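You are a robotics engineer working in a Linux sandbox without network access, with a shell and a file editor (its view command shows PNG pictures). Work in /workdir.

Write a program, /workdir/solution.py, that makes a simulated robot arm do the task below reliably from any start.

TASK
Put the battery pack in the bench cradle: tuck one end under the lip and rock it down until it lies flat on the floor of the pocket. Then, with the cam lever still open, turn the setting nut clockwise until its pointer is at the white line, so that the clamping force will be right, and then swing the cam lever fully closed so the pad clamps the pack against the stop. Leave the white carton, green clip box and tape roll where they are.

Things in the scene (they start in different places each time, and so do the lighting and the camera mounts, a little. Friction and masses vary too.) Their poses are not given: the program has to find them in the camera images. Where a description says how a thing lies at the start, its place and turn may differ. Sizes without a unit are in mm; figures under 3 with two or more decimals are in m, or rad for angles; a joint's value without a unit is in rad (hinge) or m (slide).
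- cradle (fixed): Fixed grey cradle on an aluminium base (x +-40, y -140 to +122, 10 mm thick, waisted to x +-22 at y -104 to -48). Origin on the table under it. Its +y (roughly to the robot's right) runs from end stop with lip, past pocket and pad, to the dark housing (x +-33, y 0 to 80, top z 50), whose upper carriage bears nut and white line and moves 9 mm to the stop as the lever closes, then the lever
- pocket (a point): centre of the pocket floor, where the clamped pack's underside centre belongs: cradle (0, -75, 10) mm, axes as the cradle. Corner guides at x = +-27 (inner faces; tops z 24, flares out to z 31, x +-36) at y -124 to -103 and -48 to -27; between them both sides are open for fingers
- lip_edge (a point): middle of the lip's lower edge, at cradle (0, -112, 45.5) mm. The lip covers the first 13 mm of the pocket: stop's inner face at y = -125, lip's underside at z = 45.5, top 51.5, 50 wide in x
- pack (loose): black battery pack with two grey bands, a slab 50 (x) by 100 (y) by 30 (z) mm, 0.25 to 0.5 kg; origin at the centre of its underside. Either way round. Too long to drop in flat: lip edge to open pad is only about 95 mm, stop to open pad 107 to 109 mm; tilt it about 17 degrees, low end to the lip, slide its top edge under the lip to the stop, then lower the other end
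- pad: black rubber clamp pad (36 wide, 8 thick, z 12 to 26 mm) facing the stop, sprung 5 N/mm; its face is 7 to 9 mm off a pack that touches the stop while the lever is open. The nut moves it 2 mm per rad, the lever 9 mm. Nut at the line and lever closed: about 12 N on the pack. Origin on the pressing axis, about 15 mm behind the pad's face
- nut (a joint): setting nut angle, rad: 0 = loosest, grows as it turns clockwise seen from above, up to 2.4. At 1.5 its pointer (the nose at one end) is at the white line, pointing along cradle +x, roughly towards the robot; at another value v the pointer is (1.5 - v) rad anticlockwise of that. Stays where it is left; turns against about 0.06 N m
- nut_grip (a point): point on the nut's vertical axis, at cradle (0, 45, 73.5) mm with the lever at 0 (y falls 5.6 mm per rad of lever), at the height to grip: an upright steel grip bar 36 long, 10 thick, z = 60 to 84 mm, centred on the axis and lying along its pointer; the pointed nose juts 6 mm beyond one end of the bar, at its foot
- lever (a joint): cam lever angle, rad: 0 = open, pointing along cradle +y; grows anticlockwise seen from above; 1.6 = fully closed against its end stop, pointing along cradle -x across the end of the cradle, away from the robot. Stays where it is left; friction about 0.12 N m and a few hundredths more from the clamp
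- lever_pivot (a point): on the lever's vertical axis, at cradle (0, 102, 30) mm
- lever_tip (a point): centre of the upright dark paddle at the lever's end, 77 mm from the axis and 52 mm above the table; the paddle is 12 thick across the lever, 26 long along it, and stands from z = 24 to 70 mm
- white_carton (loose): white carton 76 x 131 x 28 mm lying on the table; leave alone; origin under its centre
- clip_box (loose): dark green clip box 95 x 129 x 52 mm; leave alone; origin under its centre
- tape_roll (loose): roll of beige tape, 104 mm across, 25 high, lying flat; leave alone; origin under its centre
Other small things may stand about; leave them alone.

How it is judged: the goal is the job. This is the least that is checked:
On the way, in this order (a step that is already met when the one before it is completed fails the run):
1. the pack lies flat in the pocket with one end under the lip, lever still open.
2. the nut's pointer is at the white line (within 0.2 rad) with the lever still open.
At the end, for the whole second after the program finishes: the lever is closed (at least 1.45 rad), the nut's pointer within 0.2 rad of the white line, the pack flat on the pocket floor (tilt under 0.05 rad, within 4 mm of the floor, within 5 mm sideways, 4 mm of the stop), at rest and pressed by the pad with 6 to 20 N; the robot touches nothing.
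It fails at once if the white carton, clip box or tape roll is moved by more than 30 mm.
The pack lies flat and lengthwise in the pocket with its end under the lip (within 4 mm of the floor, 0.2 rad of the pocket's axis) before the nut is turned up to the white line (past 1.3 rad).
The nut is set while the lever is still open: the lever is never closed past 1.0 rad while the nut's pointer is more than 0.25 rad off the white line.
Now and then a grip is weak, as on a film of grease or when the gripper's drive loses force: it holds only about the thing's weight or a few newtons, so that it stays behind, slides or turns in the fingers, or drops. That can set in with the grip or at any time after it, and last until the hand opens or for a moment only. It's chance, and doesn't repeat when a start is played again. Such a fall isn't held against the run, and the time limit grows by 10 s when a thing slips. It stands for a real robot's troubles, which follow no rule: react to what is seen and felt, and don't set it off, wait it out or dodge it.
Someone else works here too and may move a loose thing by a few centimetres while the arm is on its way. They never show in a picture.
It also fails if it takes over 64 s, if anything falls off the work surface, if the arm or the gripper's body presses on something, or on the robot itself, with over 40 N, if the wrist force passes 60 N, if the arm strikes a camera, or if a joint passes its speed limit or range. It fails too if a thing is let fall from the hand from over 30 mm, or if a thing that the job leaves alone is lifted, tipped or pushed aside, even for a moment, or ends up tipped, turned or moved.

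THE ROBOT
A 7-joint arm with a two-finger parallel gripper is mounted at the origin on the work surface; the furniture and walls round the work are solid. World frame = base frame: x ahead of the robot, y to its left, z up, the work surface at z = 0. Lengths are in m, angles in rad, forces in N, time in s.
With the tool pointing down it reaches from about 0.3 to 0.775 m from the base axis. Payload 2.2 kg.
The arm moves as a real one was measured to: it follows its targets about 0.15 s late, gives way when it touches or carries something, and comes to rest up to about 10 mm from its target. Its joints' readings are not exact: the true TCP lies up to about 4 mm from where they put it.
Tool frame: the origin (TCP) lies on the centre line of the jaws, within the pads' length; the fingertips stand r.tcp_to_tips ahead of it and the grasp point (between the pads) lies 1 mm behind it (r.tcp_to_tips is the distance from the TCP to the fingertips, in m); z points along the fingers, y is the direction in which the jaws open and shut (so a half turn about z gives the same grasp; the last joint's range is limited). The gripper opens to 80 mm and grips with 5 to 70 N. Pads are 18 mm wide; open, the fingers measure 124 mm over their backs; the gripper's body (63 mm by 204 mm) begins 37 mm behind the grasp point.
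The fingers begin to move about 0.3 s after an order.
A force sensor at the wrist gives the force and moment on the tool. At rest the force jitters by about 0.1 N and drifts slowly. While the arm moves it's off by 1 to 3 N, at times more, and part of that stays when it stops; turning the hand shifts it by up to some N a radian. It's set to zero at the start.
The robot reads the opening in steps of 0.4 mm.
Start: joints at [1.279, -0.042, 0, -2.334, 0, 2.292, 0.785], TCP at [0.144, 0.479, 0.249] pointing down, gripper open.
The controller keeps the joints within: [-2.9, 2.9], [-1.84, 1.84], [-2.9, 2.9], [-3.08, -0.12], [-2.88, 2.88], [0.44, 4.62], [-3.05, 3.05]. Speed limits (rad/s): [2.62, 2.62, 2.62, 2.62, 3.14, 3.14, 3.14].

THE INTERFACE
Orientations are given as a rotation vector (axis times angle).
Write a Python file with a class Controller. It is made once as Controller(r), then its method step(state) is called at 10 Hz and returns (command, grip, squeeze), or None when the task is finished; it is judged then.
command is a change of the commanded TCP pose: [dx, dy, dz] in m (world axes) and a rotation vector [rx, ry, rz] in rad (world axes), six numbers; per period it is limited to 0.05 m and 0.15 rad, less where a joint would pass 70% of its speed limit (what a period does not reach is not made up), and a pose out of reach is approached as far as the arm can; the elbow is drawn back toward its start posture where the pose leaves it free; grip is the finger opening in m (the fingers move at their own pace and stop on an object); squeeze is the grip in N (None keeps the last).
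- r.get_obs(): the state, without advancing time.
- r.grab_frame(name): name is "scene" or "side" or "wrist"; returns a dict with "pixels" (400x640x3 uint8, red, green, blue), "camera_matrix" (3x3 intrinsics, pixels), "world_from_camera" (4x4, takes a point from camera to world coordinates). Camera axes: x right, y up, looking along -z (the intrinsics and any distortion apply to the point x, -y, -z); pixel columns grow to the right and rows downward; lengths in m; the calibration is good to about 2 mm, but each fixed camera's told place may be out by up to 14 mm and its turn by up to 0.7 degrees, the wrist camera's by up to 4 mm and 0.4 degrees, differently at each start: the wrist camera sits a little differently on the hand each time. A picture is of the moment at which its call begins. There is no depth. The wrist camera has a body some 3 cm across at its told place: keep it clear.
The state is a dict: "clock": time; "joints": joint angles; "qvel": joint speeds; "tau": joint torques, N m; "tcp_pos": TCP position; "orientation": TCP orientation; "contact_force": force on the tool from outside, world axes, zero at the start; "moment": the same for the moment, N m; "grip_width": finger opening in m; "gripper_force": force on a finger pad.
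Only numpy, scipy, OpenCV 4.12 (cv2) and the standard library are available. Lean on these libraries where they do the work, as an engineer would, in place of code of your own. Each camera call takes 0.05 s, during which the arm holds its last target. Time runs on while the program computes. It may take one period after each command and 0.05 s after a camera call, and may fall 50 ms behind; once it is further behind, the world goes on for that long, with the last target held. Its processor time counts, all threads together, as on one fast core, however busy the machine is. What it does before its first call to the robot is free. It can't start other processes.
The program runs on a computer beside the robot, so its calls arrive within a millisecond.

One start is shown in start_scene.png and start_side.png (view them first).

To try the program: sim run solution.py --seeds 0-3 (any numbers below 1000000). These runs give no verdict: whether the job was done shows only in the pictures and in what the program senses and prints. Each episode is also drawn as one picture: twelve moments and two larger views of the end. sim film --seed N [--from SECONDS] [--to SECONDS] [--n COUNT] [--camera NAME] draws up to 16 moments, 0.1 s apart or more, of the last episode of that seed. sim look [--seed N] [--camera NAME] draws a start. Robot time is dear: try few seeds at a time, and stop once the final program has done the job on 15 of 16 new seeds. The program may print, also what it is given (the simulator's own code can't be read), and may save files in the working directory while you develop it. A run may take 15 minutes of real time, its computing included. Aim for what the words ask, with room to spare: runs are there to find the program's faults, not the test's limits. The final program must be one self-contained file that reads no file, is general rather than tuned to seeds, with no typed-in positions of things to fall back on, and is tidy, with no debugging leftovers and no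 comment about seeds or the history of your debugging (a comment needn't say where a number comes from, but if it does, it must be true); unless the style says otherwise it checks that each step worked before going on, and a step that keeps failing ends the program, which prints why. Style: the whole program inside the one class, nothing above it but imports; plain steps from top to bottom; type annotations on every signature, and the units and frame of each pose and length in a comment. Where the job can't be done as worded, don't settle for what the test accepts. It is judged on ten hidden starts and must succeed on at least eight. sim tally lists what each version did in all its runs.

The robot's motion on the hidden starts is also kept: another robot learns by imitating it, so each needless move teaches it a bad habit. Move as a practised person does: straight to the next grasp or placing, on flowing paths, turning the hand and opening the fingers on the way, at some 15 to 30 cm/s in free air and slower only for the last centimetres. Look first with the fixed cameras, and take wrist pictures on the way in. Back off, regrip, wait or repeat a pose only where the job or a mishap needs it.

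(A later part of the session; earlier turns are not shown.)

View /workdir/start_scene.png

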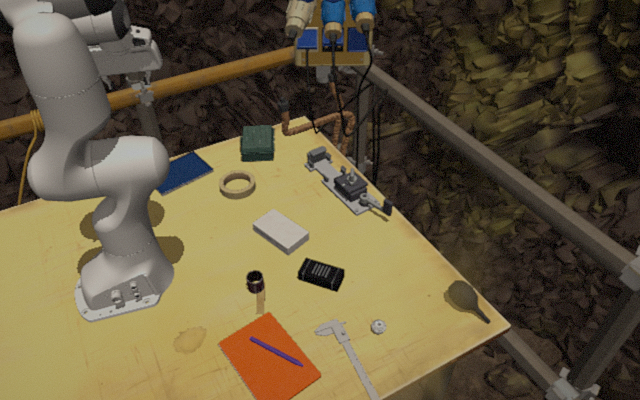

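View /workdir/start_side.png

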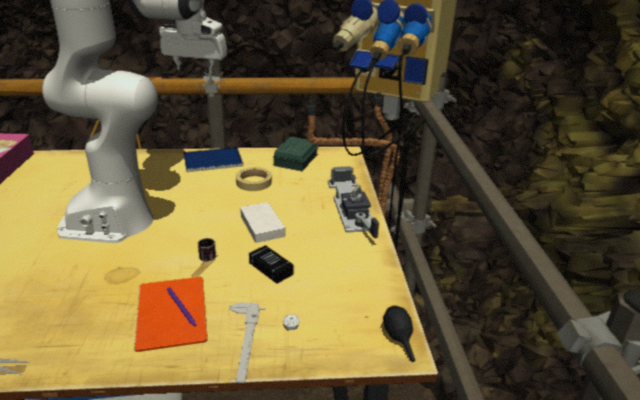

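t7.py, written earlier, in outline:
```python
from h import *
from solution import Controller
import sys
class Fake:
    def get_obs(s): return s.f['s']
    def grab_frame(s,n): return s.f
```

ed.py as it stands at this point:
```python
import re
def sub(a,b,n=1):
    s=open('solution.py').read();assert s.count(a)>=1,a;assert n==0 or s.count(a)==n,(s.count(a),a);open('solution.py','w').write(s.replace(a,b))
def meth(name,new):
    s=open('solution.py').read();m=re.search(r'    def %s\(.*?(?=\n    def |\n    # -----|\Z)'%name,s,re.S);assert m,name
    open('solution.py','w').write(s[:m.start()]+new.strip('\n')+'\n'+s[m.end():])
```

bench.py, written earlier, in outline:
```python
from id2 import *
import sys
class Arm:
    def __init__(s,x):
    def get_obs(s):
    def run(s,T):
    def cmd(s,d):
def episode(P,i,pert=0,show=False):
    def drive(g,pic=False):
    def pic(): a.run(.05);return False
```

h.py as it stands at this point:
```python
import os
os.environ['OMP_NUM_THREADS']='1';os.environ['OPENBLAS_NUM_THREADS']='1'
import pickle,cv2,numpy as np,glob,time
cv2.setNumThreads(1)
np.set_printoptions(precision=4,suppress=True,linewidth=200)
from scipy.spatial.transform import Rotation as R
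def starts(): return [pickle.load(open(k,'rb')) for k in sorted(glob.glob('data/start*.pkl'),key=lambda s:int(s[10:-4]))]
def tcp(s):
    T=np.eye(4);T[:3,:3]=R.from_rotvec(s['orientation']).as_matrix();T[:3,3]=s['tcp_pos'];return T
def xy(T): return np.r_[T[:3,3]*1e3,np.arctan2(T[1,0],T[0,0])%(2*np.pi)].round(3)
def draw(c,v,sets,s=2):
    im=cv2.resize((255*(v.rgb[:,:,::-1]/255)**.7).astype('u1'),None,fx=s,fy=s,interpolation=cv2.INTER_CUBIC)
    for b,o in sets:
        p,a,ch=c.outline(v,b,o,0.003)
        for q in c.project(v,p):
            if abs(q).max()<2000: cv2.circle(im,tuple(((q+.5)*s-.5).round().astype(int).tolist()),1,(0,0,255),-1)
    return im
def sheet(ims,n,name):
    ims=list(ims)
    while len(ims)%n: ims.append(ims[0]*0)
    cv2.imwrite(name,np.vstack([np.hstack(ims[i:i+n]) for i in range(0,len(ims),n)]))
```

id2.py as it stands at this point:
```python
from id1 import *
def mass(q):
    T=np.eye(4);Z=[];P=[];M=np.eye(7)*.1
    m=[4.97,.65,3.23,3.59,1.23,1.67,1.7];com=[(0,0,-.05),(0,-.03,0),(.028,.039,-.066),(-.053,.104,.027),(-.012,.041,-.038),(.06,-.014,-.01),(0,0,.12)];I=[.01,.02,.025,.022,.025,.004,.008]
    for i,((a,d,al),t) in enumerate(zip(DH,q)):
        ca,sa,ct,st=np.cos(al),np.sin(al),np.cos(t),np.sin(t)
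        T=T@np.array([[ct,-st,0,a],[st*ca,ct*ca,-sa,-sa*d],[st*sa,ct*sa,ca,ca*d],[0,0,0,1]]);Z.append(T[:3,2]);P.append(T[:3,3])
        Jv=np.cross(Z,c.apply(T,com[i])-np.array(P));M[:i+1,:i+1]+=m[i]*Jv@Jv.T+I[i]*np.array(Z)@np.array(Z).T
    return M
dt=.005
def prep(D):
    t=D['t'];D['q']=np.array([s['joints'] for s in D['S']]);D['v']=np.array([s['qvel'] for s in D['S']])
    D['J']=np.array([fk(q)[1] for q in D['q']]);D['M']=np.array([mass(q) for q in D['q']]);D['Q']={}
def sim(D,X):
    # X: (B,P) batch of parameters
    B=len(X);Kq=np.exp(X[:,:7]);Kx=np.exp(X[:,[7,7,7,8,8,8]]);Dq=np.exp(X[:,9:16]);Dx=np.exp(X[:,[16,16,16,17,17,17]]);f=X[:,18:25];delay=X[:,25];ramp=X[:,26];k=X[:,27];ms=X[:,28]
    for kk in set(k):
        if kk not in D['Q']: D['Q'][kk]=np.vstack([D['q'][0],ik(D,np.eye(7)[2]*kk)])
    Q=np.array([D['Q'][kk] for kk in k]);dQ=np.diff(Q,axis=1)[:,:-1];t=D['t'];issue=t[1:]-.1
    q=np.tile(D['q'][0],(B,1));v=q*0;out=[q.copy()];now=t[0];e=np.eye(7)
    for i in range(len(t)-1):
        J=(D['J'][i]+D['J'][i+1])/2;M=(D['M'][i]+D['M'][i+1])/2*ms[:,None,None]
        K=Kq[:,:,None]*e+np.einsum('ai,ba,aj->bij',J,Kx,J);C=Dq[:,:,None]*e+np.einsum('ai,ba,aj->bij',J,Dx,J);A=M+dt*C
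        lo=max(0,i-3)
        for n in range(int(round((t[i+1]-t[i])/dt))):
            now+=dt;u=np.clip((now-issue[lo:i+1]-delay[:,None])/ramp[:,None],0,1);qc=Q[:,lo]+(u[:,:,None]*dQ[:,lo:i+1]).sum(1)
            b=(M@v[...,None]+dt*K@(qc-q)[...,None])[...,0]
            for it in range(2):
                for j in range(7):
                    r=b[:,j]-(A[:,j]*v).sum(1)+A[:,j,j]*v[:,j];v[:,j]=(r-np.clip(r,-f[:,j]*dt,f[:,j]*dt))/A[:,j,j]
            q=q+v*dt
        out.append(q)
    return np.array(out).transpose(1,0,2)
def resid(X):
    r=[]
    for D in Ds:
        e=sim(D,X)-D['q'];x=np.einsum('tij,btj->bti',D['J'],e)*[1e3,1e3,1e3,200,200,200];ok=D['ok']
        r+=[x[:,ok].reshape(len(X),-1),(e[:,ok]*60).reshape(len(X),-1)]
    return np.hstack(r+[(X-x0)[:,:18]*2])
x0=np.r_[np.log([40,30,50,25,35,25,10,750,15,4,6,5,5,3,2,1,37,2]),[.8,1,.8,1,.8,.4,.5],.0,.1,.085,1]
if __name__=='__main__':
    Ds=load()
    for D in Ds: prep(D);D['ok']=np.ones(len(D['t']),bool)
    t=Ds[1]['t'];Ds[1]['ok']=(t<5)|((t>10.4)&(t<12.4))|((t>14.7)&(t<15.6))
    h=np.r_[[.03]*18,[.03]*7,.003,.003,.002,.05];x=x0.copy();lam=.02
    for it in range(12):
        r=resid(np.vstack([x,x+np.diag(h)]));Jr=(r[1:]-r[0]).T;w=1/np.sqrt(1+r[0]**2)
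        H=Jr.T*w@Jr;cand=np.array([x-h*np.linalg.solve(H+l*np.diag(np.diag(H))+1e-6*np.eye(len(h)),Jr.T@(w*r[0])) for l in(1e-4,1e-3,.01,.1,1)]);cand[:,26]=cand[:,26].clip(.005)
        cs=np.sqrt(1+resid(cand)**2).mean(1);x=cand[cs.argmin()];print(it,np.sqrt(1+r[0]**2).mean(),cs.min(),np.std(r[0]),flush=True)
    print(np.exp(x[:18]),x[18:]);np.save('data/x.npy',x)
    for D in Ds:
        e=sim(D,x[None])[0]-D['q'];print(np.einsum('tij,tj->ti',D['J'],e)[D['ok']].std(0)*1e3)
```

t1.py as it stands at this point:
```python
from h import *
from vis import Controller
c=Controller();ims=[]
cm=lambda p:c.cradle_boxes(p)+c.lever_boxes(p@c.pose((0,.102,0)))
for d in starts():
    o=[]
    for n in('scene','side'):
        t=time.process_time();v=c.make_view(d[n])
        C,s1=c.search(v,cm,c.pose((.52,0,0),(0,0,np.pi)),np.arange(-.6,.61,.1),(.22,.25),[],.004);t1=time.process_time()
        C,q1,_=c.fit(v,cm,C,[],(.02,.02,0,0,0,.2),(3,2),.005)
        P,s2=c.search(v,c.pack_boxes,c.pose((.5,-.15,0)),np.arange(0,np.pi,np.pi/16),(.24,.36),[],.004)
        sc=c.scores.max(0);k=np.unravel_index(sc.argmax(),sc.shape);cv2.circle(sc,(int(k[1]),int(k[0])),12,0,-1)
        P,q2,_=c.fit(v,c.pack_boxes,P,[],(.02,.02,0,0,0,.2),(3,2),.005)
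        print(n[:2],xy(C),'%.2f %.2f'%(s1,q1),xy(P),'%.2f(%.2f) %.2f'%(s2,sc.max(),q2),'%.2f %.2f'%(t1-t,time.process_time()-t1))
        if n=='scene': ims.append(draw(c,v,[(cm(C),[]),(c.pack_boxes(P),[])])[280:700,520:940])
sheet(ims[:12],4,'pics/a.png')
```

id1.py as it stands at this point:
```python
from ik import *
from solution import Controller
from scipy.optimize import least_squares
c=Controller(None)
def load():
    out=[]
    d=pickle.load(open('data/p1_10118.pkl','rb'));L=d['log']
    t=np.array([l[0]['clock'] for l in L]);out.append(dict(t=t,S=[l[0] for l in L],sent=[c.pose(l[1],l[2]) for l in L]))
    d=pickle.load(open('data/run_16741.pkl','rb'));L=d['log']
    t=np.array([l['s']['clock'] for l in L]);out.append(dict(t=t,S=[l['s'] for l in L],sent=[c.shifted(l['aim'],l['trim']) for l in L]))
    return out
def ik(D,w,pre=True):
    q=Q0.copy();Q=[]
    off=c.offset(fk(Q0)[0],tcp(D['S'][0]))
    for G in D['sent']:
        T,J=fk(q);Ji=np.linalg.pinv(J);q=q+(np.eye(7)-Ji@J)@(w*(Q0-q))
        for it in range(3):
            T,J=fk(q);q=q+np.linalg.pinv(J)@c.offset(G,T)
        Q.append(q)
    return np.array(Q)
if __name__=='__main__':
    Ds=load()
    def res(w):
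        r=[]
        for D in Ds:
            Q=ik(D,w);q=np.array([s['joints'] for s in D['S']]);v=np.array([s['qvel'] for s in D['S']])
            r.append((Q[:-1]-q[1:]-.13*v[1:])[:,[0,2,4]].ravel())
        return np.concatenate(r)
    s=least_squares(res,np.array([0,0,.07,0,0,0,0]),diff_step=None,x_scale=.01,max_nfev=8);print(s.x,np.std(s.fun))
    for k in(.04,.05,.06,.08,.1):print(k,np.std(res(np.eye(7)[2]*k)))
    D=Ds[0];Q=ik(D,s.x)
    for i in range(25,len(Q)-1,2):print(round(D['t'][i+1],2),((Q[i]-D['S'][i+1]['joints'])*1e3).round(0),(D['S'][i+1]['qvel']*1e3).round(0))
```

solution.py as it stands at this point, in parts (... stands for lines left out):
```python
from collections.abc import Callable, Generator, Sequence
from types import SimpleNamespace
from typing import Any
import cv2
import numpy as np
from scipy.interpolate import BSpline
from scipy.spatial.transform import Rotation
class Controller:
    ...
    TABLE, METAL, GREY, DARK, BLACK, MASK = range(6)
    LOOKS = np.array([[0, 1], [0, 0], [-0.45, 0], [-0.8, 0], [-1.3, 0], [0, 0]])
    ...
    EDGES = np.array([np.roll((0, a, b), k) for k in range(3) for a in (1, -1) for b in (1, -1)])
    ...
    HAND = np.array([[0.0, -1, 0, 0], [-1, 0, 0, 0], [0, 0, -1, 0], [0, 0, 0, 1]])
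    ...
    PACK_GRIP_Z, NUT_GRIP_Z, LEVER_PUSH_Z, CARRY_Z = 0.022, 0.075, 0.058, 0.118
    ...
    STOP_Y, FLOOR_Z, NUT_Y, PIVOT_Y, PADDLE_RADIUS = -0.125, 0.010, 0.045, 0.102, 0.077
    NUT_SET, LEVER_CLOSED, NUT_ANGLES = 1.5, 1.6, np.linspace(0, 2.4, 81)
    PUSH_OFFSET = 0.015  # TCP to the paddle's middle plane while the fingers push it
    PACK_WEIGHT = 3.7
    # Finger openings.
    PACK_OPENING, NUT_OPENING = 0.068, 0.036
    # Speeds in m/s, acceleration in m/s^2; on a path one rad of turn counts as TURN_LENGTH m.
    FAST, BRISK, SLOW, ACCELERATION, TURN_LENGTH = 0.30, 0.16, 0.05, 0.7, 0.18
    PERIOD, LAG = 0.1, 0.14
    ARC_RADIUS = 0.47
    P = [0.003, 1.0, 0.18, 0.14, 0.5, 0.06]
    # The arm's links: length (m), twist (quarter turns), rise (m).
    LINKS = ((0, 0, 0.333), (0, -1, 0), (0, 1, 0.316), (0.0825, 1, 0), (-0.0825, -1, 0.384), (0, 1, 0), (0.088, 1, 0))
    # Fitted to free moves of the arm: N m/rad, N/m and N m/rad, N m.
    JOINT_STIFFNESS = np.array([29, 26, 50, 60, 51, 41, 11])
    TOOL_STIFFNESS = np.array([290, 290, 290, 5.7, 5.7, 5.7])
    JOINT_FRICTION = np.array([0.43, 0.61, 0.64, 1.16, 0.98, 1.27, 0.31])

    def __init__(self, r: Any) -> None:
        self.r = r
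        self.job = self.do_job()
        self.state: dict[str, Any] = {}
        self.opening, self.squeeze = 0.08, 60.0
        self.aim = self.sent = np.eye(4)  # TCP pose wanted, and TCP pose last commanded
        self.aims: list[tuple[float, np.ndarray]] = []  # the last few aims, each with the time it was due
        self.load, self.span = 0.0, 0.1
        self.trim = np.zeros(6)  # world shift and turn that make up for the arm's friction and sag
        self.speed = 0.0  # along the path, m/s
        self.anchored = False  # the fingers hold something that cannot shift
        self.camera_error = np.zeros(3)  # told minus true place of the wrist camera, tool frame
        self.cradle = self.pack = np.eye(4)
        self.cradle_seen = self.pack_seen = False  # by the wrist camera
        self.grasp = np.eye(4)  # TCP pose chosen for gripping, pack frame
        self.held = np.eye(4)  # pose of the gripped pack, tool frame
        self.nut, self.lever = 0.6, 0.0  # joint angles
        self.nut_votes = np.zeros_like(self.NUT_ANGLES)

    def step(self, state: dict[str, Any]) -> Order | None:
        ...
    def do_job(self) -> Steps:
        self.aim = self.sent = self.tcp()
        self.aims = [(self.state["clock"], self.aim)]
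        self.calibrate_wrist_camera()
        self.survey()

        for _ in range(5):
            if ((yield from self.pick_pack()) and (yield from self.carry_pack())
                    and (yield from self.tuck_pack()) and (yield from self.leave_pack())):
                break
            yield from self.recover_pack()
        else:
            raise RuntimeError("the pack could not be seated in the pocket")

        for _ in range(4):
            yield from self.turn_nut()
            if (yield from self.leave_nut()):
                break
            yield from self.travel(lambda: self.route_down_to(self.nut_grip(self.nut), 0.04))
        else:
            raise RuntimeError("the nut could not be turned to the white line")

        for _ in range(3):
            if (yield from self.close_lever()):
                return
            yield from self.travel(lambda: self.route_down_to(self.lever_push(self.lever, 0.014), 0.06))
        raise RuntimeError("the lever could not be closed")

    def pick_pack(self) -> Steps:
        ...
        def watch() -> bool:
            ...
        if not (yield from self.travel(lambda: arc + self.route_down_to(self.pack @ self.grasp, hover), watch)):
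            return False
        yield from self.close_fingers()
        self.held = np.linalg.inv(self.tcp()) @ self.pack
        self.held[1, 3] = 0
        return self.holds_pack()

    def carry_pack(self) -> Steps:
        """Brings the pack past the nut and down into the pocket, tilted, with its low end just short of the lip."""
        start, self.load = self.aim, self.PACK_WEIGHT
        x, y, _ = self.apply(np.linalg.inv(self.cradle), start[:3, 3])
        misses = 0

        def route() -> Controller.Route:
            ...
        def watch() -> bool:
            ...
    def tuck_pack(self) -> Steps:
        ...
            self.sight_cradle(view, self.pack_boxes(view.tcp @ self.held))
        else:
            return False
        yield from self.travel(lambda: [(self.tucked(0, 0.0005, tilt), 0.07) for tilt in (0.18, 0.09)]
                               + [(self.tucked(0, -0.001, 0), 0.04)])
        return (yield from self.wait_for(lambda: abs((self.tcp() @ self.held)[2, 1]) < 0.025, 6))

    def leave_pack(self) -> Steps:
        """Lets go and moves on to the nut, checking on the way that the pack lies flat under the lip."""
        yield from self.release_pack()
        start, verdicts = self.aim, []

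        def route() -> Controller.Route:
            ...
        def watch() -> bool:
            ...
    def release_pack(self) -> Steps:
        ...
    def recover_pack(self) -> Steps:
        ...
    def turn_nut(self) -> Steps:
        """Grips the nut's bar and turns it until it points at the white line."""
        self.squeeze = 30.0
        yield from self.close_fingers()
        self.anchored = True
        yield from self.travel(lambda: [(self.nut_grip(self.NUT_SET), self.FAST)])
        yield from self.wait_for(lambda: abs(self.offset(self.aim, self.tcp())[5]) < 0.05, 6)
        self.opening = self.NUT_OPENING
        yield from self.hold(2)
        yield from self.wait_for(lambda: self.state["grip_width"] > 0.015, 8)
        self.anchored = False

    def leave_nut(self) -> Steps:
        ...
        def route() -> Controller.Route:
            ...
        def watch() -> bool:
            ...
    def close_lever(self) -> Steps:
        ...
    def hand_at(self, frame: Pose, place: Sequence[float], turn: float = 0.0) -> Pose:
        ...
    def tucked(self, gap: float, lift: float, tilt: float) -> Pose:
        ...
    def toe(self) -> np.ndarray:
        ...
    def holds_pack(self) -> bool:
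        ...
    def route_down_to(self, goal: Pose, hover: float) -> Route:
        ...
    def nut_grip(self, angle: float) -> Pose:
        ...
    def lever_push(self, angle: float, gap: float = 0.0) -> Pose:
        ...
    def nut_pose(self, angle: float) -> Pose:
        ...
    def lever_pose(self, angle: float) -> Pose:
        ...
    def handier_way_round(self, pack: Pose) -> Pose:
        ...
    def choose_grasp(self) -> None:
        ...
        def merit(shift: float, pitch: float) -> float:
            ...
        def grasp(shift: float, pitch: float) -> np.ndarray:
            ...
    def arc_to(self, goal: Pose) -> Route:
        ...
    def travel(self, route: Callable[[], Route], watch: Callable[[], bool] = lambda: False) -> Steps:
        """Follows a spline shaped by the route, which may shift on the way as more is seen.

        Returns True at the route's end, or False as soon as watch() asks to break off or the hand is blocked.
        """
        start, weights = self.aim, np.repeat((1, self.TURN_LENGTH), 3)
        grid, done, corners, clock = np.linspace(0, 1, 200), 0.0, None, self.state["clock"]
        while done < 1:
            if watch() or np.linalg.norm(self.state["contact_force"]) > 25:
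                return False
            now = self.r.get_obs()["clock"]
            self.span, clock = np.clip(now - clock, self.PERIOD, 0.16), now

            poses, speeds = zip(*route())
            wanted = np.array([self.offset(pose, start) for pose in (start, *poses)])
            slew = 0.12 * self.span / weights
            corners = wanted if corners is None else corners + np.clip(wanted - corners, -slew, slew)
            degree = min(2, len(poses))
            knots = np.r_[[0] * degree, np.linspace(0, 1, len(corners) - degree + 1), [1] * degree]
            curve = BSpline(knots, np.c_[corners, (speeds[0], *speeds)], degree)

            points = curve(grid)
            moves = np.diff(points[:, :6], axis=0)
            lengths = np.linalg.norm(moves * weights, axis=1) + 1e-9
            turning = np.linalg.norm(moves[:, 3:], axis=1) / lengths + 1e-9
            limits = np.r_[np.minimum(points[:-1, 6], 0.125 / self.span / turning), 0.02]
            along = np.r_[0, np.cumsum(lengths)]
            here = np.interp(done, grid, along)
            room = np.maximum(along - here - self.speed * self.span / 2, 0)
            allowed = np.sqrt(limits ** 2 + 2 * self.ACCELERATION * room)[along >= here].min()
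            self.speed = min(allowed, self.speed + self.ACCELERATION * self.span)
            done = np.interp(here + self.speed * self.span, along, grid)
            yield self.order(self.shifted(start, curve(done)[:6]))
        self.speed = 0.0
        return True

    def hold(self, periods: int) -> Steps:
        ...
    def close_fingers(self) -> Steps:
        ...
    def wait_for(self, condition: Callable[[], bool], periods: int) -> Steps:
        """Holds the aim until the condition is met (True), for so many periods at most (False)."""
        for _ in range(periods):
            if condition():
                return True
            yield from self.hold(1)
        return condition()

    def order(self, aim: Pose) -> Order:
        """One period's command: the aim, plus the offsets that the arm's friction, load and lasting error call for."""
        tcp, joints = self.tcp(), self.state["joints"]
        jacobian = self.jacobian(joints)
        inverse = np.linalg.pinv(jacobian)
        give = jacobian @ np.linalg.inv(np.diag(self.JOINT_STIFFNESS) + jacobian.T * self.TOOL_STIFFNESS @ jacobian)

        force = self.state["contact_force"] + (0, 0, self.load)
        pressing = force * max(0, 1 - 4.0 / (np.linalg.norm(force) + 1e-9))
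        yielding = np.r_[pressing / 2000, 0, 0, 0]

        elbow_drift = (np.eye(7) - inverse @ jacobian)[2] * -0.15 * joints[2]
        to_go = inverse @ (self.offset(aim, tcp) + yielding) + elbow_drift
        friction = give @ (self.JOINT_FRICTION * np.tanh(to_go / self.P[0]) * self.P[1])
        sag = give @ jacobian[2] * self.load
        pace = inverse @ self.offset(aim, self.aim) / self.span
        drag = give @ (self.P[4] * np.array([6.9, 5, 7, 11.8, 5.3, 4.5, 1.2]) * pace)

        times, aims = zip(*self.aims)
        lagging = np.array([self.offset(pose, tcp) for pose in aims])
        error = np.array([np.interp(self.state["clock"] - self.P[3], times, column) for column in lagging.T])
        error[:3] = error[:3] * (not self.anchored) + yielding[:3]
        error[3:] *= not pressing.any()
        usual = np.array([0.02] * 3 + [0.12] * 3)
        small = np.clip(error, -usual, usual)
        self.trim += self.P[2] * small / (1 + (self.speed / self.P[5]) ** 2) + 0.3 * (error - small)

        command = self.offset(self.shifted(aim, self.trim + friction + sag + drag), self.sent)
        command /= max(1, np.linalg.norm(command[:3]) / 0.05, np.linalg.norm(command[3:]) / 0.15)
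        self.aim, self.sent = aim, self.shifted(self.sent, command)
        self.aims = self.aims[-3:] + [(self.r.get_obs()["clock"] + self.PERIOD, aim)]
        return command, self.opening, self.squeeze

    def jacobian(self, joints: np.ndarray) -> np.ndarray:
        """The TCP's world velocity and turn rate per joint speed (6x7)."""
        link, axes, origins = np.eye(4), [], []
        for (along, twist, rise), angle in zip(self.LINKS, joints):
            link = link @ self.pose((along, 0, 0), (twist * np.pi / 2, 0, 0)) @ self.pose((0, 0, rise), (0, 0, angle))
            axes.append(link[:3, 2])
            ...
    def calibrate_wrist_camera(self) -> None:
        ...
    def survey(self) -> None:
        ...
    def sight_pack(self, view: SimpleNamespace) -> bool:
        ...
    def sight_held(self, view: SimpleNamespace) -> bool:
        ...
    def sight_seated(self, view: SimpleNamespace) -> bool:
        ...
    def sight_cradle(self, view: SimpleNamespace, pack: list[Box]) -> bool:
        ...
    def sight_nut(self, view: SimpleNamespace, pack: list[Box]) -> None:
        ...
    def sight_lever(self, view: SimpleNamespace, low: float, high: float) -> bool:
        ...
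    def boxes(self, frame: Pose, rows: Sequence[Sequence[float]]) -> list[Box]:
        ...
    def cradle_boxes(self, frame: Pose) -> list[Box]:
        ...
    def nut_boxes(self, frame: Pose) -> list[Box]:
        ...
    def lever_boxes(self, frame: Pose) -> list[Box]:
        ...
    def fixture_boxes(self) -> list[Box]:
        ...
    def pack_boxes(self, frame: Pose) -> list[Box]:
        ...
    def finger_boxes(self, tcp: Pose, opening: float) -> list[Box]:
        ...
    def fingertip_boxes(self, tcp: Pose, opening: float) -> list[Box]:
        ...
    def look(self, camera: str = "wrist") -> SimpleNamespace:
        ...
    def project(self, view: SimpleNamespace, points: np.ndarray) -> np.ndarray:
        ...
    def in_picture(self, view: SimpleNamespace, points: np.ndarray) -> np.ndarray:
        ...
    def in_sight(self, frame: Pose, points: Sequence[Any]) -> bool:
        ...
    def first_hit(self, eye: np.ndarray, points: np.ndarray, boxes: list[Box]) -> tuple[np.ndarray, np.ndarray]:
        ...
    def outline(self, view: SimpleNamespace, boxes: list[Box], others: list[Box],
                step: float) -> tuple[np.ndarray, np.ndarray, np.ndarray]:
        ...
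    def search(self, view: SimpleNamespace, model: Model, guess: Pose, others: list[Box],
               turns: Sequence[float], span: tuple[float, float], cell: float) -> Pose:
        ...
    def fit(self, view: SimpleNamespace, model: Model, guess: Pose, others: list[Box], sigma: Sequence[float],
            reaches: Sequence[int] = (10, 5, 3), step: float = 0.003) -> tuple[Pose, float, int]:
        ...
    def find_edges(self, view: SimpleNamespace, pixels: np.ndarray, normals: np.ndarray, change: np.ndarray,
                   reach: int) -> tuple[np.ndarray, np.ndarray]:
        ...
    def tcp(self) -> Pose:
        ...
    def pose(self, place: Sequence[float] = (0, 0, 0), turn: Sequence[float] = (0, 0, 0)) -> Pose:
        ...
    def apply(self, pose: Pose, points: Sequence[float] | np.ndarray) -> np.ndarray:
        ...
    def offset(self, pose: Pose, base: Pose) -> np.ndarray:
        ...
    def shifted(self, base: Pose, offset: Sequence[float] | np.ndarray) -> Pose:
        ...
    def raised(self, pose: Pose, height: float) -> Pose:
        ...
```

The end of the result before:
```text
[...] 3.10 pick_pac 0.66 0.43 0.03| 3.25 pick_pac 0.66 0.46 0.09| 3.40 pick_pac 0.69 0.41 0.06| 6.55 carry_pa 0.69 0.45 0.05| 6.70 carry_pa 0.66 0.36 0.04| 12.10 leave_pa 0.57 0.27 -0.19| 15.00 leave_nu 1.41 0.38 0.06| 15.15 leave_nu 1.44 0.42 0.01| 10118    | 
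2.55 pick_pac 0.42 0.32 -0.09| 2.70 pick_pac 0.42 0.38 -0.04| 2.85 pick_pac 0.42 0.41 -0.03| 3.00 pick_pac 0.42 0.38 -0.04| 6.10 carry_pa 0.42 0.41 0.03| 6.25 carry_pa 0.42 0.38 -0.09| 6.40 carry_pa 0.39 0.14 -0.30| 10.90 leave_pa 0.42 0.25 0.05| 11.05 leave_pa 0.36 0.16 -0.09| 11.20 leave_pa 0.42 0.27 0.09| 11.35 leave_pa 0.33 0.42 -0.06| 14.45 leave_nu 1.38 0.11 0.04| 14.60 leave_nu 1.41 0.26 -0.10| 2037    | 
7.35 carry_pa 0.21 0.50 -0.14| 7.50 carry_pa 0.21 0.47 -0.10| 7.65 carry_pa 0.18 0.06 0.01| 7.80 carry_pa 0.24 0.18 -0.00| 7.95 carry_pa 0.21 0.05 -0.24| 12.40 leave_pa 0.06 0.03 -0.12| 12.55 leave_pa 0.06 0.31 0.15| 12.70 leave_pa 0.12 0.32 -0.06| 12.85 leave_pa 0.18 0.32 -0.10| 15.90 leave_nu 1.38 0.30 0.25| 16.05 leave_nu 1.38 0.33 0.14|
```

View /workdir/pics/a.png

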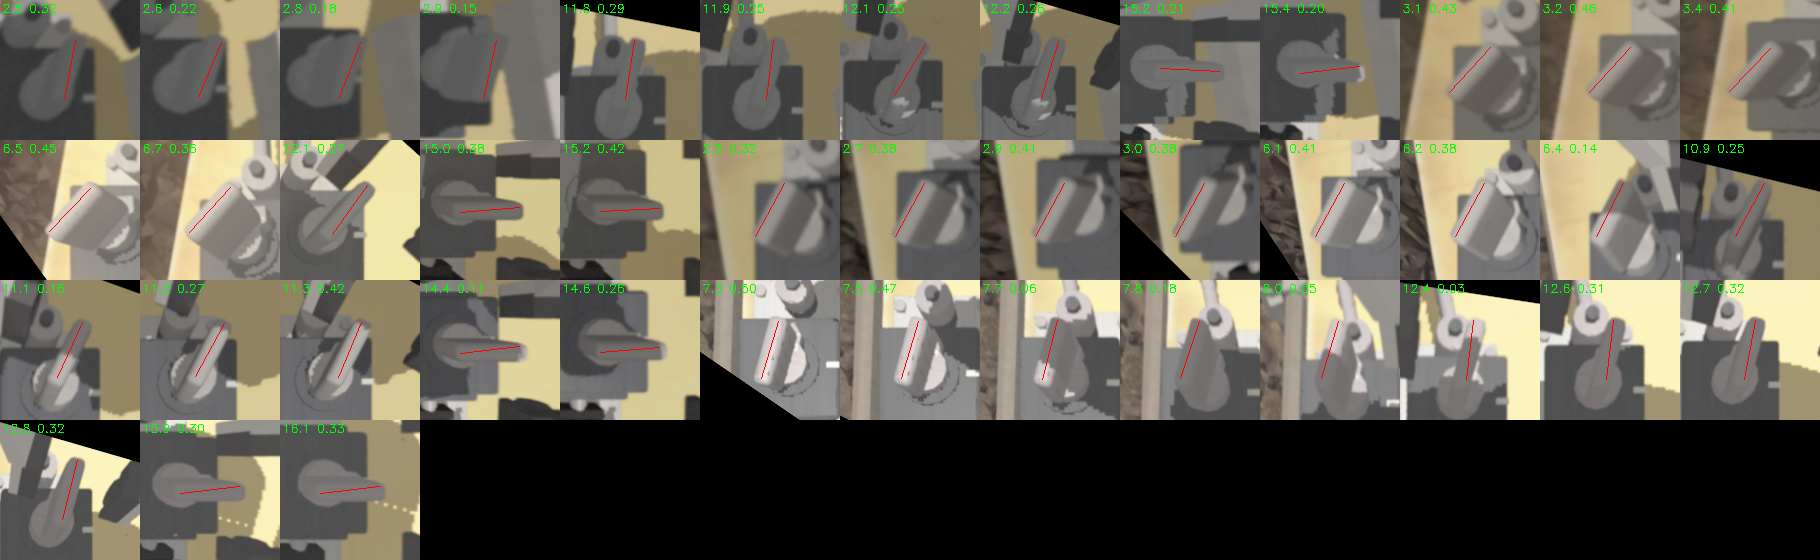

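```bash
cd /workdir; cat > id3.py <<'E'
from id2 import *
import id2
from multiprocessing import Pool
def load2():
    Ds=[load()[0]];Ds[0]['ok']=np.ones(len(Ds[0]['t']),bool);Ds[0]['F']=np.zeros((len(Ds[0]['t']),3))
    for key in (2890,16741,10118,2037):
        L=pickle.load(open(f'data/old_{key}.pkl','rb'))['log'];t=np.array([l['s']['clock'] for l in L]);sent=[];F=[];ok=[];prev=tcp(L[0]['s']);S=prev;rel=0
        for i,l in enumerate(L):
            s=l['s'];T=tcp(s);J=fk(s['joints'])[1];Ji=np.linalg.pinv(J);give=J@np.linalg.inv(np.diag([29,26,50,60,51,41,11])+J.T*np.array([290]*3+[5.7]*3)@J)
            rel+='release' in l['ph'];load_=3.7*(l['ph'][:4] in('carr','tuck') or ('release' in l['ph'] and rel<=2))
            f=s['contact_force']+(0,0,load_);pr=f*max(0,1-4/(np.linalg.norm(f)+1e-9));y=np.r_[pr/2000,0,0,0]
            tg=Ji@(c.offset(l['aim'],T)+y)+(np.eye(7)-Ji@J)[2]*-.15*s['joints'][2];span=np.clip(t[min(i+1,len(t)-1)]-t[i],.1,.16)
            o=l['trim']+give@(np.array([0.43,0.61,0.64,1.16,0.98,1.27,0.31])*np.tanh(tg/.003))+give@J[2]*load_+give@(.5*np.array([6.9,5,7,11.8,5.3,4.5,1.2])*(Ji@c.offset(l['aim'],prev))/span)
            cm=c.offset(c.shifted(l['aim'],o),S);cm/=max(1,np.linalg.norm(cm[:3])/.05,np.linalg.norm(cm[3:])/.15);S=c.shifted(S,cm)
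            sent.append(S);prev=l['aim'];F.append(load_>0);ph=l['ph'].split('/')[0]
            ok.append(ph in('pick_pack','carry_pack','leave_nut') or (ph=='tuck_pack' and np.linalg.norm(f)<2.5) or (ph=='leave_pack' and T[2,3]>.09))
        F=np.array(F);w=np.mean([l['s']['contact_force'][2] for l in L if l['ph'][:4]=='carr' and l['s']['tcp_pos'][2]>.05]);print(key,w)
        air=np.array([(l['ph'][:4]=='carr' and l['s']['tcp_pos'][2]>.026) or l['ph'][:4]=='tuck' for l in L])
        Ds.append(dict(t=t,S=[l['s'] for l in L],sent=sent,ok=np.array(ok),F=np.outer(air,(0,0,w))))
    return Ds
def one(a):
    D=Ds[a[0]];X=a[1];e=sim(D,X)-D['q'];x=np.einsum('tij,btj->bti',D['J'],e)*[1e3,1e3,1e3,200,200,200];ok=D['ok']
    return np.hstack([x[:,ok].reshape(len(X),-1),(e[:,ok]*30).reshape(len(X),-1)])
if __name__=='__main__':
    Ds=load2()
    for D in Ds: prep(D)
    with Pool(4) as p:
      def resid(X): return np.hstack(p.map(one,[(i,X) for i in range(len(Ds))])+[(X-x0)[:,:18]*2])
      h=np.r_[[.03]*18,[.03]*7,.003,.003,.002,.05];x=np.load('data/x.npy');x[25:27]=.05,.08
      for it in range(10):
        r=resid(np.vstack([x,x+np.diag(h)]));Jr=(r[1:]-r[0]).T;w=1/np.sqrt(1+r[0]**2)
        H=Jr.T*w@Jr;cand=np.array([x-h*np.linalg.solve(H+l*np.diag(np.diag(H))+1e-6*np.eye(len(h)),Jr.T@(w*r[0])) for l in(1e-4,1e-3,.01,.1,1)]);cand[:,26]=cand[:,26].clip(.005)
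        cs=np.sqrt(1+resid(cand)**2).mean(1);x=cand[cs.argmin()];print(it,np.sqrt(1+r[0]**2).mean(),cs.min(),flush=True)
    print(np.exp(x[:18]),x[18:]);np.save('data/x2.npy',x)
    for D in Ds:
        e=sim(D,x[None])[0]-D['q'];print(np.einsum('tij,tj->ti',D['J'],e)[D['ok']].std(0)*1e3)
E
for k in 2890 16741 10118 2037; do cp data/run_$k.pkl data/old_$k.pkl; done
sed -i "s/b=(M@v\[...,None\]+dt\*K@(qc-q)\[...,None\])\[...,0\]/b=(M@v[...,None]+dt*K@(qc-q)[...,None])[...,0]+dt*J[:3].T@D['F'][i]/" id2.py
sed -i "s#d=pickle.load(open('data/run_16741.pkl','rb'));L=d\['log'\]#d=pickle.load(open('data/old_16741.pkl','rb'));L=d['log']#" id1.py
time python3 id3.py
cat > t8.py <<'E'
from t7 import *
ims=[]
for key in (2890,16741,10118,2037):
    d=pickle.load(open(f'data/old_{key}.pkl','rb'));fk=Fake();c=Controller(fk);c.camera_error=d['ce'];ts=np.array([l['s']['clock'] for l in d['log']])
    for f in d['fr']:
        l=d['log'][np.searchsorted(ts,f['s']['clock']+1e-3)-1]
        if l['ph'][:9]!='leave_nut': continue
        fk.f=f;c.cradle=l['cradle'];c.lever=l['lever'];v=c.look()
        g=np.stack(np.meshgrid(np.linspace(-.04,.04,400),np.linspace(.04,-.04,400),[.083]),-1)[:,:,0]
        im=cv2.remap(v.rgb,c.project(v,c.apply(c.nut_pose(1.5),g)).astype('f'),None,2).clip(0,255)[:,:,::-1];im=(255*(im/255)**.6).astype('u1').copy()
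        cv2.rectangle(im,(110,175),(290,225),(0,0,255));ims.append(im)
sheet(ims,4,'pics/a.png')
E
python3 t8.py
```

View /workdir/pics/a.png

```text
2890 -3.946429274044378
16741 -3.021672915473672
10118 -4.5483423067181095
2037 -3.161322177273426
0 1.495979115145746 1.346834935727
1 1.346834935727 1.3224749761670924
2 1.3224749761670924 1.3187812300524107
3 1.3187812300524107 1.3180772719612013
4 1.3180772719612013 1.3179099845109228
5 1.3179099845109228 1.317877224830364
6 1.317877224830364 1.3178430303550104
7 1.3178430303550104 1.3177513459488557
8 1.3177513459488557 1.3177281709223745
9 1.3177281709223745 1.3177246761574215
[113.3148  49.6934  50.9519  88.3569  94.7995  59.2174  14.1752 538.3566  10.0075  20.4156   8.3507   7.8683  17.2059   9.7464   6.6212   1.6036  18.7889   1.6179] [1.2528 1.3406 0.5747 1.6635 1.7174 1.9211 0.415  0.0795 0.0681 0.0895 0.8661]
[0.5688 1.0232 0.4918 3.8269 1.4679 6.35  ]
[1.3774 2.0927 1.1587 4.4903 2.7523 3.2432]
[1.4949 3.013  1.1709 3.9051 4.0929 4.2454]
[1.4313 2.1109 1.382  4.1319 3.7823 3.3192]
[0.9282 2.0182 1.4255 4.8414 3.8289 3.5775]

real	2m14.899s
user	5m44.328s
sys	0m0.619s
```

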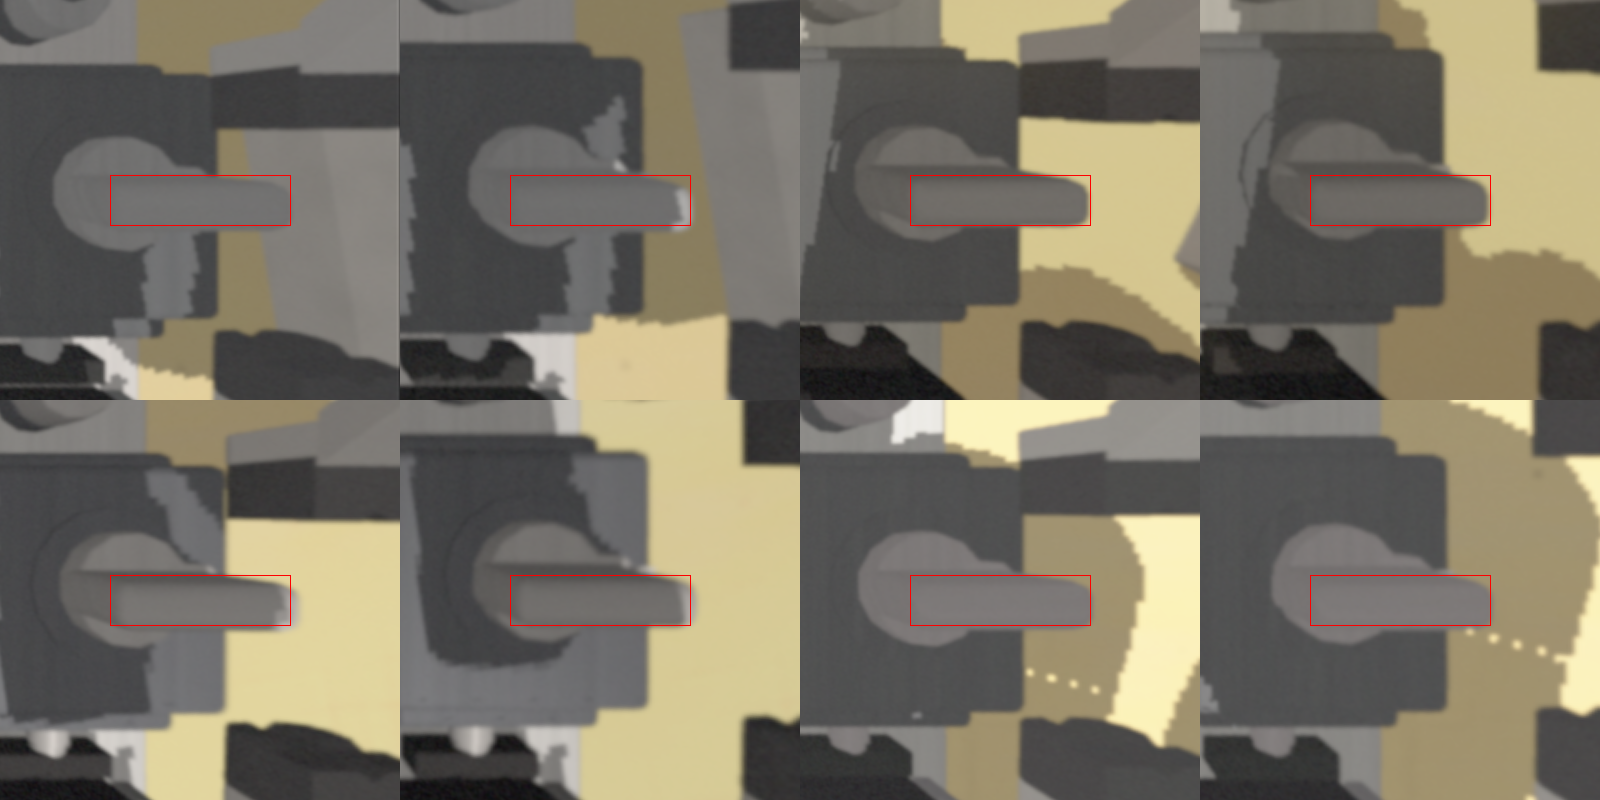

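```bash
cd /workdir; cat > e5.py <<'E'
from ed import *
meth('order','''
    def order(self, aim: Pose) -> Order:
        """One period's command: the aim, plus the offsets that the arm's friction, drag, load and lasting error call for."""
        tcp, joints = self.tcp(), self.state["joints"]
        jacobian = self.jacobian(joints)
        inverse = np.linalg.pinv(jacobian)
        give = jacobian @ np.linalg.inv(np.diag(self.JOINT_STIFFNESS) + jacobian.T * self.TOOL_STIFFNESS @ jacobian)

        force = self.state["contact_force"] + (0, 0, self.load)
        pressing = force * max(0, 1 - 4.0 / (np.linalg.norm(force) + 1e-9))
        yielding = np.r_[pressing / 2000, 0, 0, 0]

        elbow_drift = (np.eye(7) - inverse @ jacobian)[2] * -self.P[8] * joints[2]
        to_go = inverse @ (self.offset(aim, tcp) + yielding) + elbow_drift
        friction = give @ (self.JOINT_FRICTION * np.tanh(to_go / self.P[0]) * self.P[1])
        pace = self.offset(aim, self.aim) / self.span
        drag = self.P[4] * (give @ (self.JOINT_DAMPING * (inverse @ pace) + jacobian.T @ (self.TOOL_DAMPING * pace)) - self.P[6] * pace)
        sag = give @ jacobian[2] * self.load

        times, aims = zip(*self.aims)
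        behind = np.array([self.offset(pose, tcp) for pose in aims])
        error = np.array([np.interp(self.state["clock"] - self.P[3], times, column) for column in behind.T])
        error = error * (not self.touching) + yielding
        small = np.clip(error, -self.USUAL_ERROR, self.USUAL_ERROR)
        calm = 1 / (1 + (self.speed / self.P[5]) ** 2)
        self.trim += self.P[2] * calm * small - self.P[9] * (1 - calm) * self.trim
        self.sent = self.shifted(self.sent, 0.3 * (small - error))

        command = self.offset(self.shifted(aim, self.trim + friction + drag + sag + self.P[7] * calm * small), self.sent)
        command /= max(1, np.linalg.norm(command[:3]) / 0.05, np.linalg.norm(command[3:]) / 0.15)
        self.aim, self.sent = aim, self.shifted(self.sent, command)
        self.aims = self.aims[-3:] + [(self.r.get_obs()["clock"] + self.PERIOD, aim)]
        return command, self.opening, self.squeeze
''')
s=open('solution.py').read();a=s.index('    JOINT_STIFFNESS');b=s.index('\n    def __init__')
open('solution.py','w').write(s[:a]+'''    JOINT_STIFFNESS = np.array([113, 50, 51, 88, 95, 59, 14.2])
    JOINT_DAMPING = np.array([20.4, 8.4, 7.9, 17.2, 9.7, 6.6, 1.6])
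    JOINT_FRICTION = np.array([1.25, 1.34, 0.57, 1.66, 1.72, 1.92, 0.42])
    TOOL_STIFFNESS, TOOL_DAMPING = np.repeat((540, 10), 3), np.repeat((19, 1.6), 3)
    USUAL_ERROR = np.repeat((0.025, 0.15), 3)
'''+s[b:])
sub('self.anchored','self.touching',0)
sub("P = [0.003, 1.0, 0.18, 0.14, 0.5, 0.06]","P = [0.003, 1.0, 0.18, 0.14, 1, 0.06, .09, 0, .15, .1]")
sub("            limits = np.r_[np.minimum(points[:-1, 6], 0.125 / self.span / turning), 0.02]\n            along = np.r_[0, np.cumsum(lengths)]\n",
"            along = np.r_[0, np.cumsum(lengths)]\n            limits = np.minimum(np.r_[np.minimum(points[:-1, 6], 0.125 / self.span / turning), 1], 0.025 + 4 * (along[-1] - along))\n")
E
python3 e5.py; cat > b2.py <<'E'
from bench import *
XS=[np.load('data/x.npy'),np.load('data/x2.npy')]
def run(s,T):
        x=s.x;J=fk(s.q)[1];M=mass(s.q)*x[28];K=np.diag(np.exp(x[:7]))+J.T*np.exp(x[[7,7,7,8,8,8]])@J;A=M+dt*(np.diag(np.exp(x[9:16]))+J.T*np.exp(x[[16,16,16,17,17,17]])@J);f=(x[18:25]*dt).tolist();Al=A.tolist()
        H=s.H[-4:];ts=np.array([h[0] for h in H[1:]]);dq=np.diff([h[1] for h in H],axis=0) if len(H)>1 else np.zeros((0,7))
        for n in range(int(round(T/dt))):
            s.t+=dt;qc=H[0][1]+np.clip((s.t-ts-x[25])/x[26],0,1)@dq
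            b=(M@s.v+dt*(K@(qc-s.q)+J[:3].T@s.F)).tolist();v=s.v.tolist()
            for it in range(2):
                for j in range(7):
                    r=b[j]-sum(a*u for a,u in zip(Al[j],v))+Al[j][j]*v[j];v[j]=(r-max(-f[j],min(f[j],r)))/Al[j][j]
            s.v=np.array(v);s.q=s.q+s.v*dt
Arm.run=run
def episode(P,i,pert=.06,show=False):
    rg=np.random.default_rng(i);xx=XS[1 if i%4 else 0].copy();xx[18:25]*=1+pert*rg.normal(size=7);xx[:18]+=pert*rg.normal(size=18)
    a=Arm(xx);k=Controller(a);k.P=P;k.cradle,k.pack=Ls[i];k.pack=k.handier_way_round(k.pack);k.choose_grasp();k.held=np.linalg.inv(k.grasp)
    k.state=a.get_obs();k.aim=k.sent=k.tcp();k.aims=[(0,k.aim)]
    def drive(g):
        log=[]
        for o in g: a.cmd(o[0]);k.state=a.get_obs();log.append(k.tcp())
        return log
    def pic(): a.run(.05);return False
    g=k.pack@k.grasp;arc=k.arc_to(g)
    L=drive(k.travel(lambda:arc+k.route_down_to(g,.16),lambda:.055<np.linalg.norm(k.tcp()[:3,3]-g[:3,3])<.3 and pic()))+drive(k.hold(5))
    e=np.array([c.offset(T,g) for T in L])*1e3;e1=np.linalg.norm(e[e[:,2]<20,:2],axis=1).max();e2=np.linalg.norm(e[-1,:3]);e3=-e[:,2].min()
    a.F=np.array([0,0,-rg.uniform(2.5,4.9)]);k.load=3.7;s=k.aim
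    L=drive(k.travel(lambda:[(k.raised(s,.03),.16),(k.raised(s,.096),.3),(k.hand_at(k.cradle,(.09,.02,.118)),.3),(k.tucked(.021,.068,.33),.16),(k.tucked(.021,.03,.35),.08),(k.tucked(.021,.003,.35),.035)],pic));m=len(L)
    L+=drive(k.travel(lambda:[(k.tucked(.012,.001,.32),.04),(k.tucked(.0005,.001,.27),.025)]))+drive(k.hold(1));n=len(L)
    L+=drive(k.travel(lambda:[(k.tucked(0,.0005,t),.05) for t in(.18,.09)]+[(k.tucked(0,0,0),.04)]))+drive(k.hold(2))
    Z=np.array([np.linalg.inv(k.cradle)@T@k.held for T in L]);toe=np.array([c.apply(z,(0,-.05,.03)) for z in Z])*1e3+(0,125,0);heel=np.array([c.apply(z,(0,-.05,0)) for z in Z])*1e3
    if show: print(np.c_[toe[:,:2],heel[:,2]-10,Z[:,2,1],Z[:,1,0]][m-8:].round(2))
    low=(toe[:m,2]<56)&(abs(toe[:m,0])<20)&(toe[:m,1]<60)
    return e1,e2,e3,abs(toe[m+1:n,0]).max(),abs(toe[:m][low,1]-21).max(),abs(heel[m+4:,2]-10.7).max(),abs(toe[n:-2,1]).max(),abs(toe[n:,0]).max(),abs(Z[m:,1,0]).max()*1e2
W=np.array([.5,.5,.3,2,.5,1,1.2,.7,1])
def ev(P):
    o=np.array([episode(P,i) for i in range(0,24,3)]);return (np.sqrt((o**2).mean(0))*W).sum(),o.mean(0).round(1),o.max(0).round(1)
if __name__=='__main__':
    from multiprocessing import Pool
    np.set_printoptions(precision=3)
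    mu=np.array([0.003,1.0,0.18,0.17,1,0.06,.08,0.1,.15,.1]);sd=np.array([.001,.08,.06,.025,.25,.02,.025,.15,.06,.05]);rg=np.random.default_rng(0)
    with Pool(4) as p:
        for it in range(7):
            X=np.vstack([mu,mu+sd*rg.normal(size=(23,10))]);X[:,0]=X[:,0].clip(.0015);X[:,5]=X[:,5].clip(.02);X[:,9]=X[:,9].clip(.03);X[:,2]=X[:,2].clip(.03);r=p.map(ev,X);print(mu,*r[0],flush=True)
            b=np.argsort([q[0] for q in r])[:6];mu=X[b].mean(0);sd=.6*sd+.4*X[b].std(0)
        print(mu,*ev(mu))
E
time python3 b2.py
```

```text
[0.003 1.    0.18  0.17  1.    0.06  0.08  0.1   0.15  0.1  ] 9.33805977033165 [0.9 0.8 0.  1.2 0.8 1.7 2.1 0.9 0.3] [1.7 1.3 0.4 1.8 1.6 2.9 3.  1.4 0.5]
[0.003 0.945 0.207 0.176 0.952 0.07  0.1   0.216 0.124 0.076] 8.914442464749914 [0.9 0.8 0.3 1.1 0.7 1.7 2.  0.9 0.4] [1.7 1.3 0.7 1.5 1.3 2.6 2.9 1.5 0.8]
[0.003 0.913 0.213 0.181 0.951 0.065 0.103 0.197 0.142 0.073] 8.67306702612825 [1.  0.7 0.2 1.  0.6 1.7 1.9 0.9 0.3] [1.8 1.1 0.7 1.5 1.5 2.6 2.8 1.5 0.5]
[0.002 0.896 0.259 0.189 1.028 0.063 0.119 0.205 0.171 0.079] 8.196586161117537 [1.  0.8 0.3 0.9 0.6 1.5 1.8 0.9 0.3] [1.9 1.7 0.7 1.4 1.2 2.7 2.7 1.5 0.5]
[0.002 0.915 0.253 0.191 1.021 0.067 0.12  0.213 0.186 0.091] 8.13234588966503 [1.  0.9 0.2 0.8 0.6 1.5 1.8 0.8 0.3] [2.  1.8 0.6 1.4 1.2 2.7 2.7 1.4 0.5]
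[0.002 0.921 0.252 0.193 0.983 0.074 0.119 0.228 0.189 0.092] 7.994800162205621 [1.  0.9 0.  0.8 0.6 1.5 1.8 0.8 0.3] [2.  1.9 0.5 1.3 1.2 2.6 2.7 1.4 0.5]
[0.002 0.924 0.251 0.192 0.959 0.072 0.119 0.232 0.215 0.092] 8.094645288425038 [ 1.   1.  -0.   0.8  0.8  1.5  1.8  0.8  0.3] [1.9 2.  0.4 1.3 1.3 2.6 2.7 1.4 0.5]
[0.002 0.924 0.257 0.193 0.967 0.071 0.126 0.207 0.201 0.085] 7.815442648021146 [1.1 1.  0.2 0.7 0.6 1.4 1.8 0.8 0.3] [2.1 2.  0.6 1.2 1.1 2.4 2.6 1.3 0.5]

real	6m56.910s
user	25m17.038s
sys	0m0.544s
```

```bash
cd /workdir; cat > t9.py <<'E'
from h import *
from solution import Controller
class Fake:
    def __init__(s,d): s.d=d
    def get_obs(s): return s.d['s']
    def grab_frame(s,n): return s.d[n]
ims=[]
for i,d in enumerate(starts()):
    c=Controller(Fake(d));c.survey();v=c.look('scene');m=lambda p:c.boxes(p,[(-38,38,-65.5,65.5,0,28,1,c.METAL)])
    t=time.time();K=c.search(v,m,c.pose((.45,-.1,0)),[],np.arange(16)*np.pi/16,(.25,.25),.004);K,q,n=c.fit(v,m,K,[],(.02,.02,0,0,0,.2),(3,2));t=time.time()-t
    g=np.array([(x,y,0) for x in np.linspace(-.038,.038,20) for y in np.linspace(-.0655,.0655,30)]);l=c.apply(np.linalg.inv(c.pack)@K,g)
    print(i,xy(K),'%.2f'%q,'gap',(abs(l[:,:2])-(.025,.05)).max(1).min().round(3),'finger room',(abs(l[:,:2])-(.048,.01)).max(1).min().round(3),'%.2f'%t)
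E
python3 t9.py
```

```text
0 [356.623 -78.503   0.      0.249] 1.00 gap 0.068 finger room 0.098 0.09
1 [389.874 -79.117   0.      6.226] 1.00 gap 0.031 finger room 0.071 0.05
2 [ 382.301 -229.035    0.       2.822] 1.00 gap 0.029 finger room 0.069 0.05
3 [328.025 -22.864   0.      6.239] 1.00 gap 0.145 finger room 0.181 0.05
4 [337.023 -75.786   0.      0.116] 0.99 gap 0.113 finger room 0.09 0.05
5 [416.786 -65.929   0.      0.067] 1.00 gap 0.1 finger room 0.077 0.05
6 [414.592 -51.45    0.      0.111] 1.00 gap 0.038 finger room 0.032 0.05
7 [357.956 -43.121   0.      0.197] 1.00 gap 0.022 finger room 0.024 0.05
8 [384.389 -33.417   0.      2.946] 1.00 gap 0.29 finger room 0.267 0.05
9 [383.521 -55.673   0.      2.862] 1.00 gap 0.075 finger room 0.103 0.05
10 [336.473 -64.929   0.      0.203] 1.00 gap 0.152 finger room 0.179 0.05
11 [391.616 -94.437   0.      0.134] 1.00 gap 0.063 finger room 0.083 0.05
12 [342.603 -87.631   0.      0.207] 1.00 gap 0.124 finger room 0.11 0.05
13 [335.33   -7.128   0.      0.593] 1.00 gap 0.072 finger room 0.112 0.05
14 [401.934 -58.386   0.      0.026] 1.00 gap 0.072 finger room 0.112 0.05
15 [363.997 -75.16    0.      6.258] 1.00 gap 0.243 finger room 0.22 0.05
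16 [360.342 -84.469   0.      0.163] 0.99 gap 0.149 finger room 0.189 0.05
17 [ 329.897 -108.627    0.       0.243] 1.00 gap 0.249 finger room 0.226 0.05
18 [328.546 -50.043   0.      2.973] 0.99 gap 0.048 finger room 0.025 0.05
19 [ 380.123 -126.989    0.       6.269] 1.00 gap 0.037 finger room 0.077 0.05
20 [405.223 -81.639   0.      2.936] 1.00 gap 0.049 finger room 0.04 0.05
21 [374.185 -90.501   0.      0.174] 1.00 gap 0.074 finger room 0.114 0.05
22 [ 255.999 -140.502    0.       2.953] 0.96 gap 0.151 finger room 0.14 0.05
23 [318.433 -69.403   0.      6.279] 1.00 gap 0.102 finger room 0.079 0.06
```

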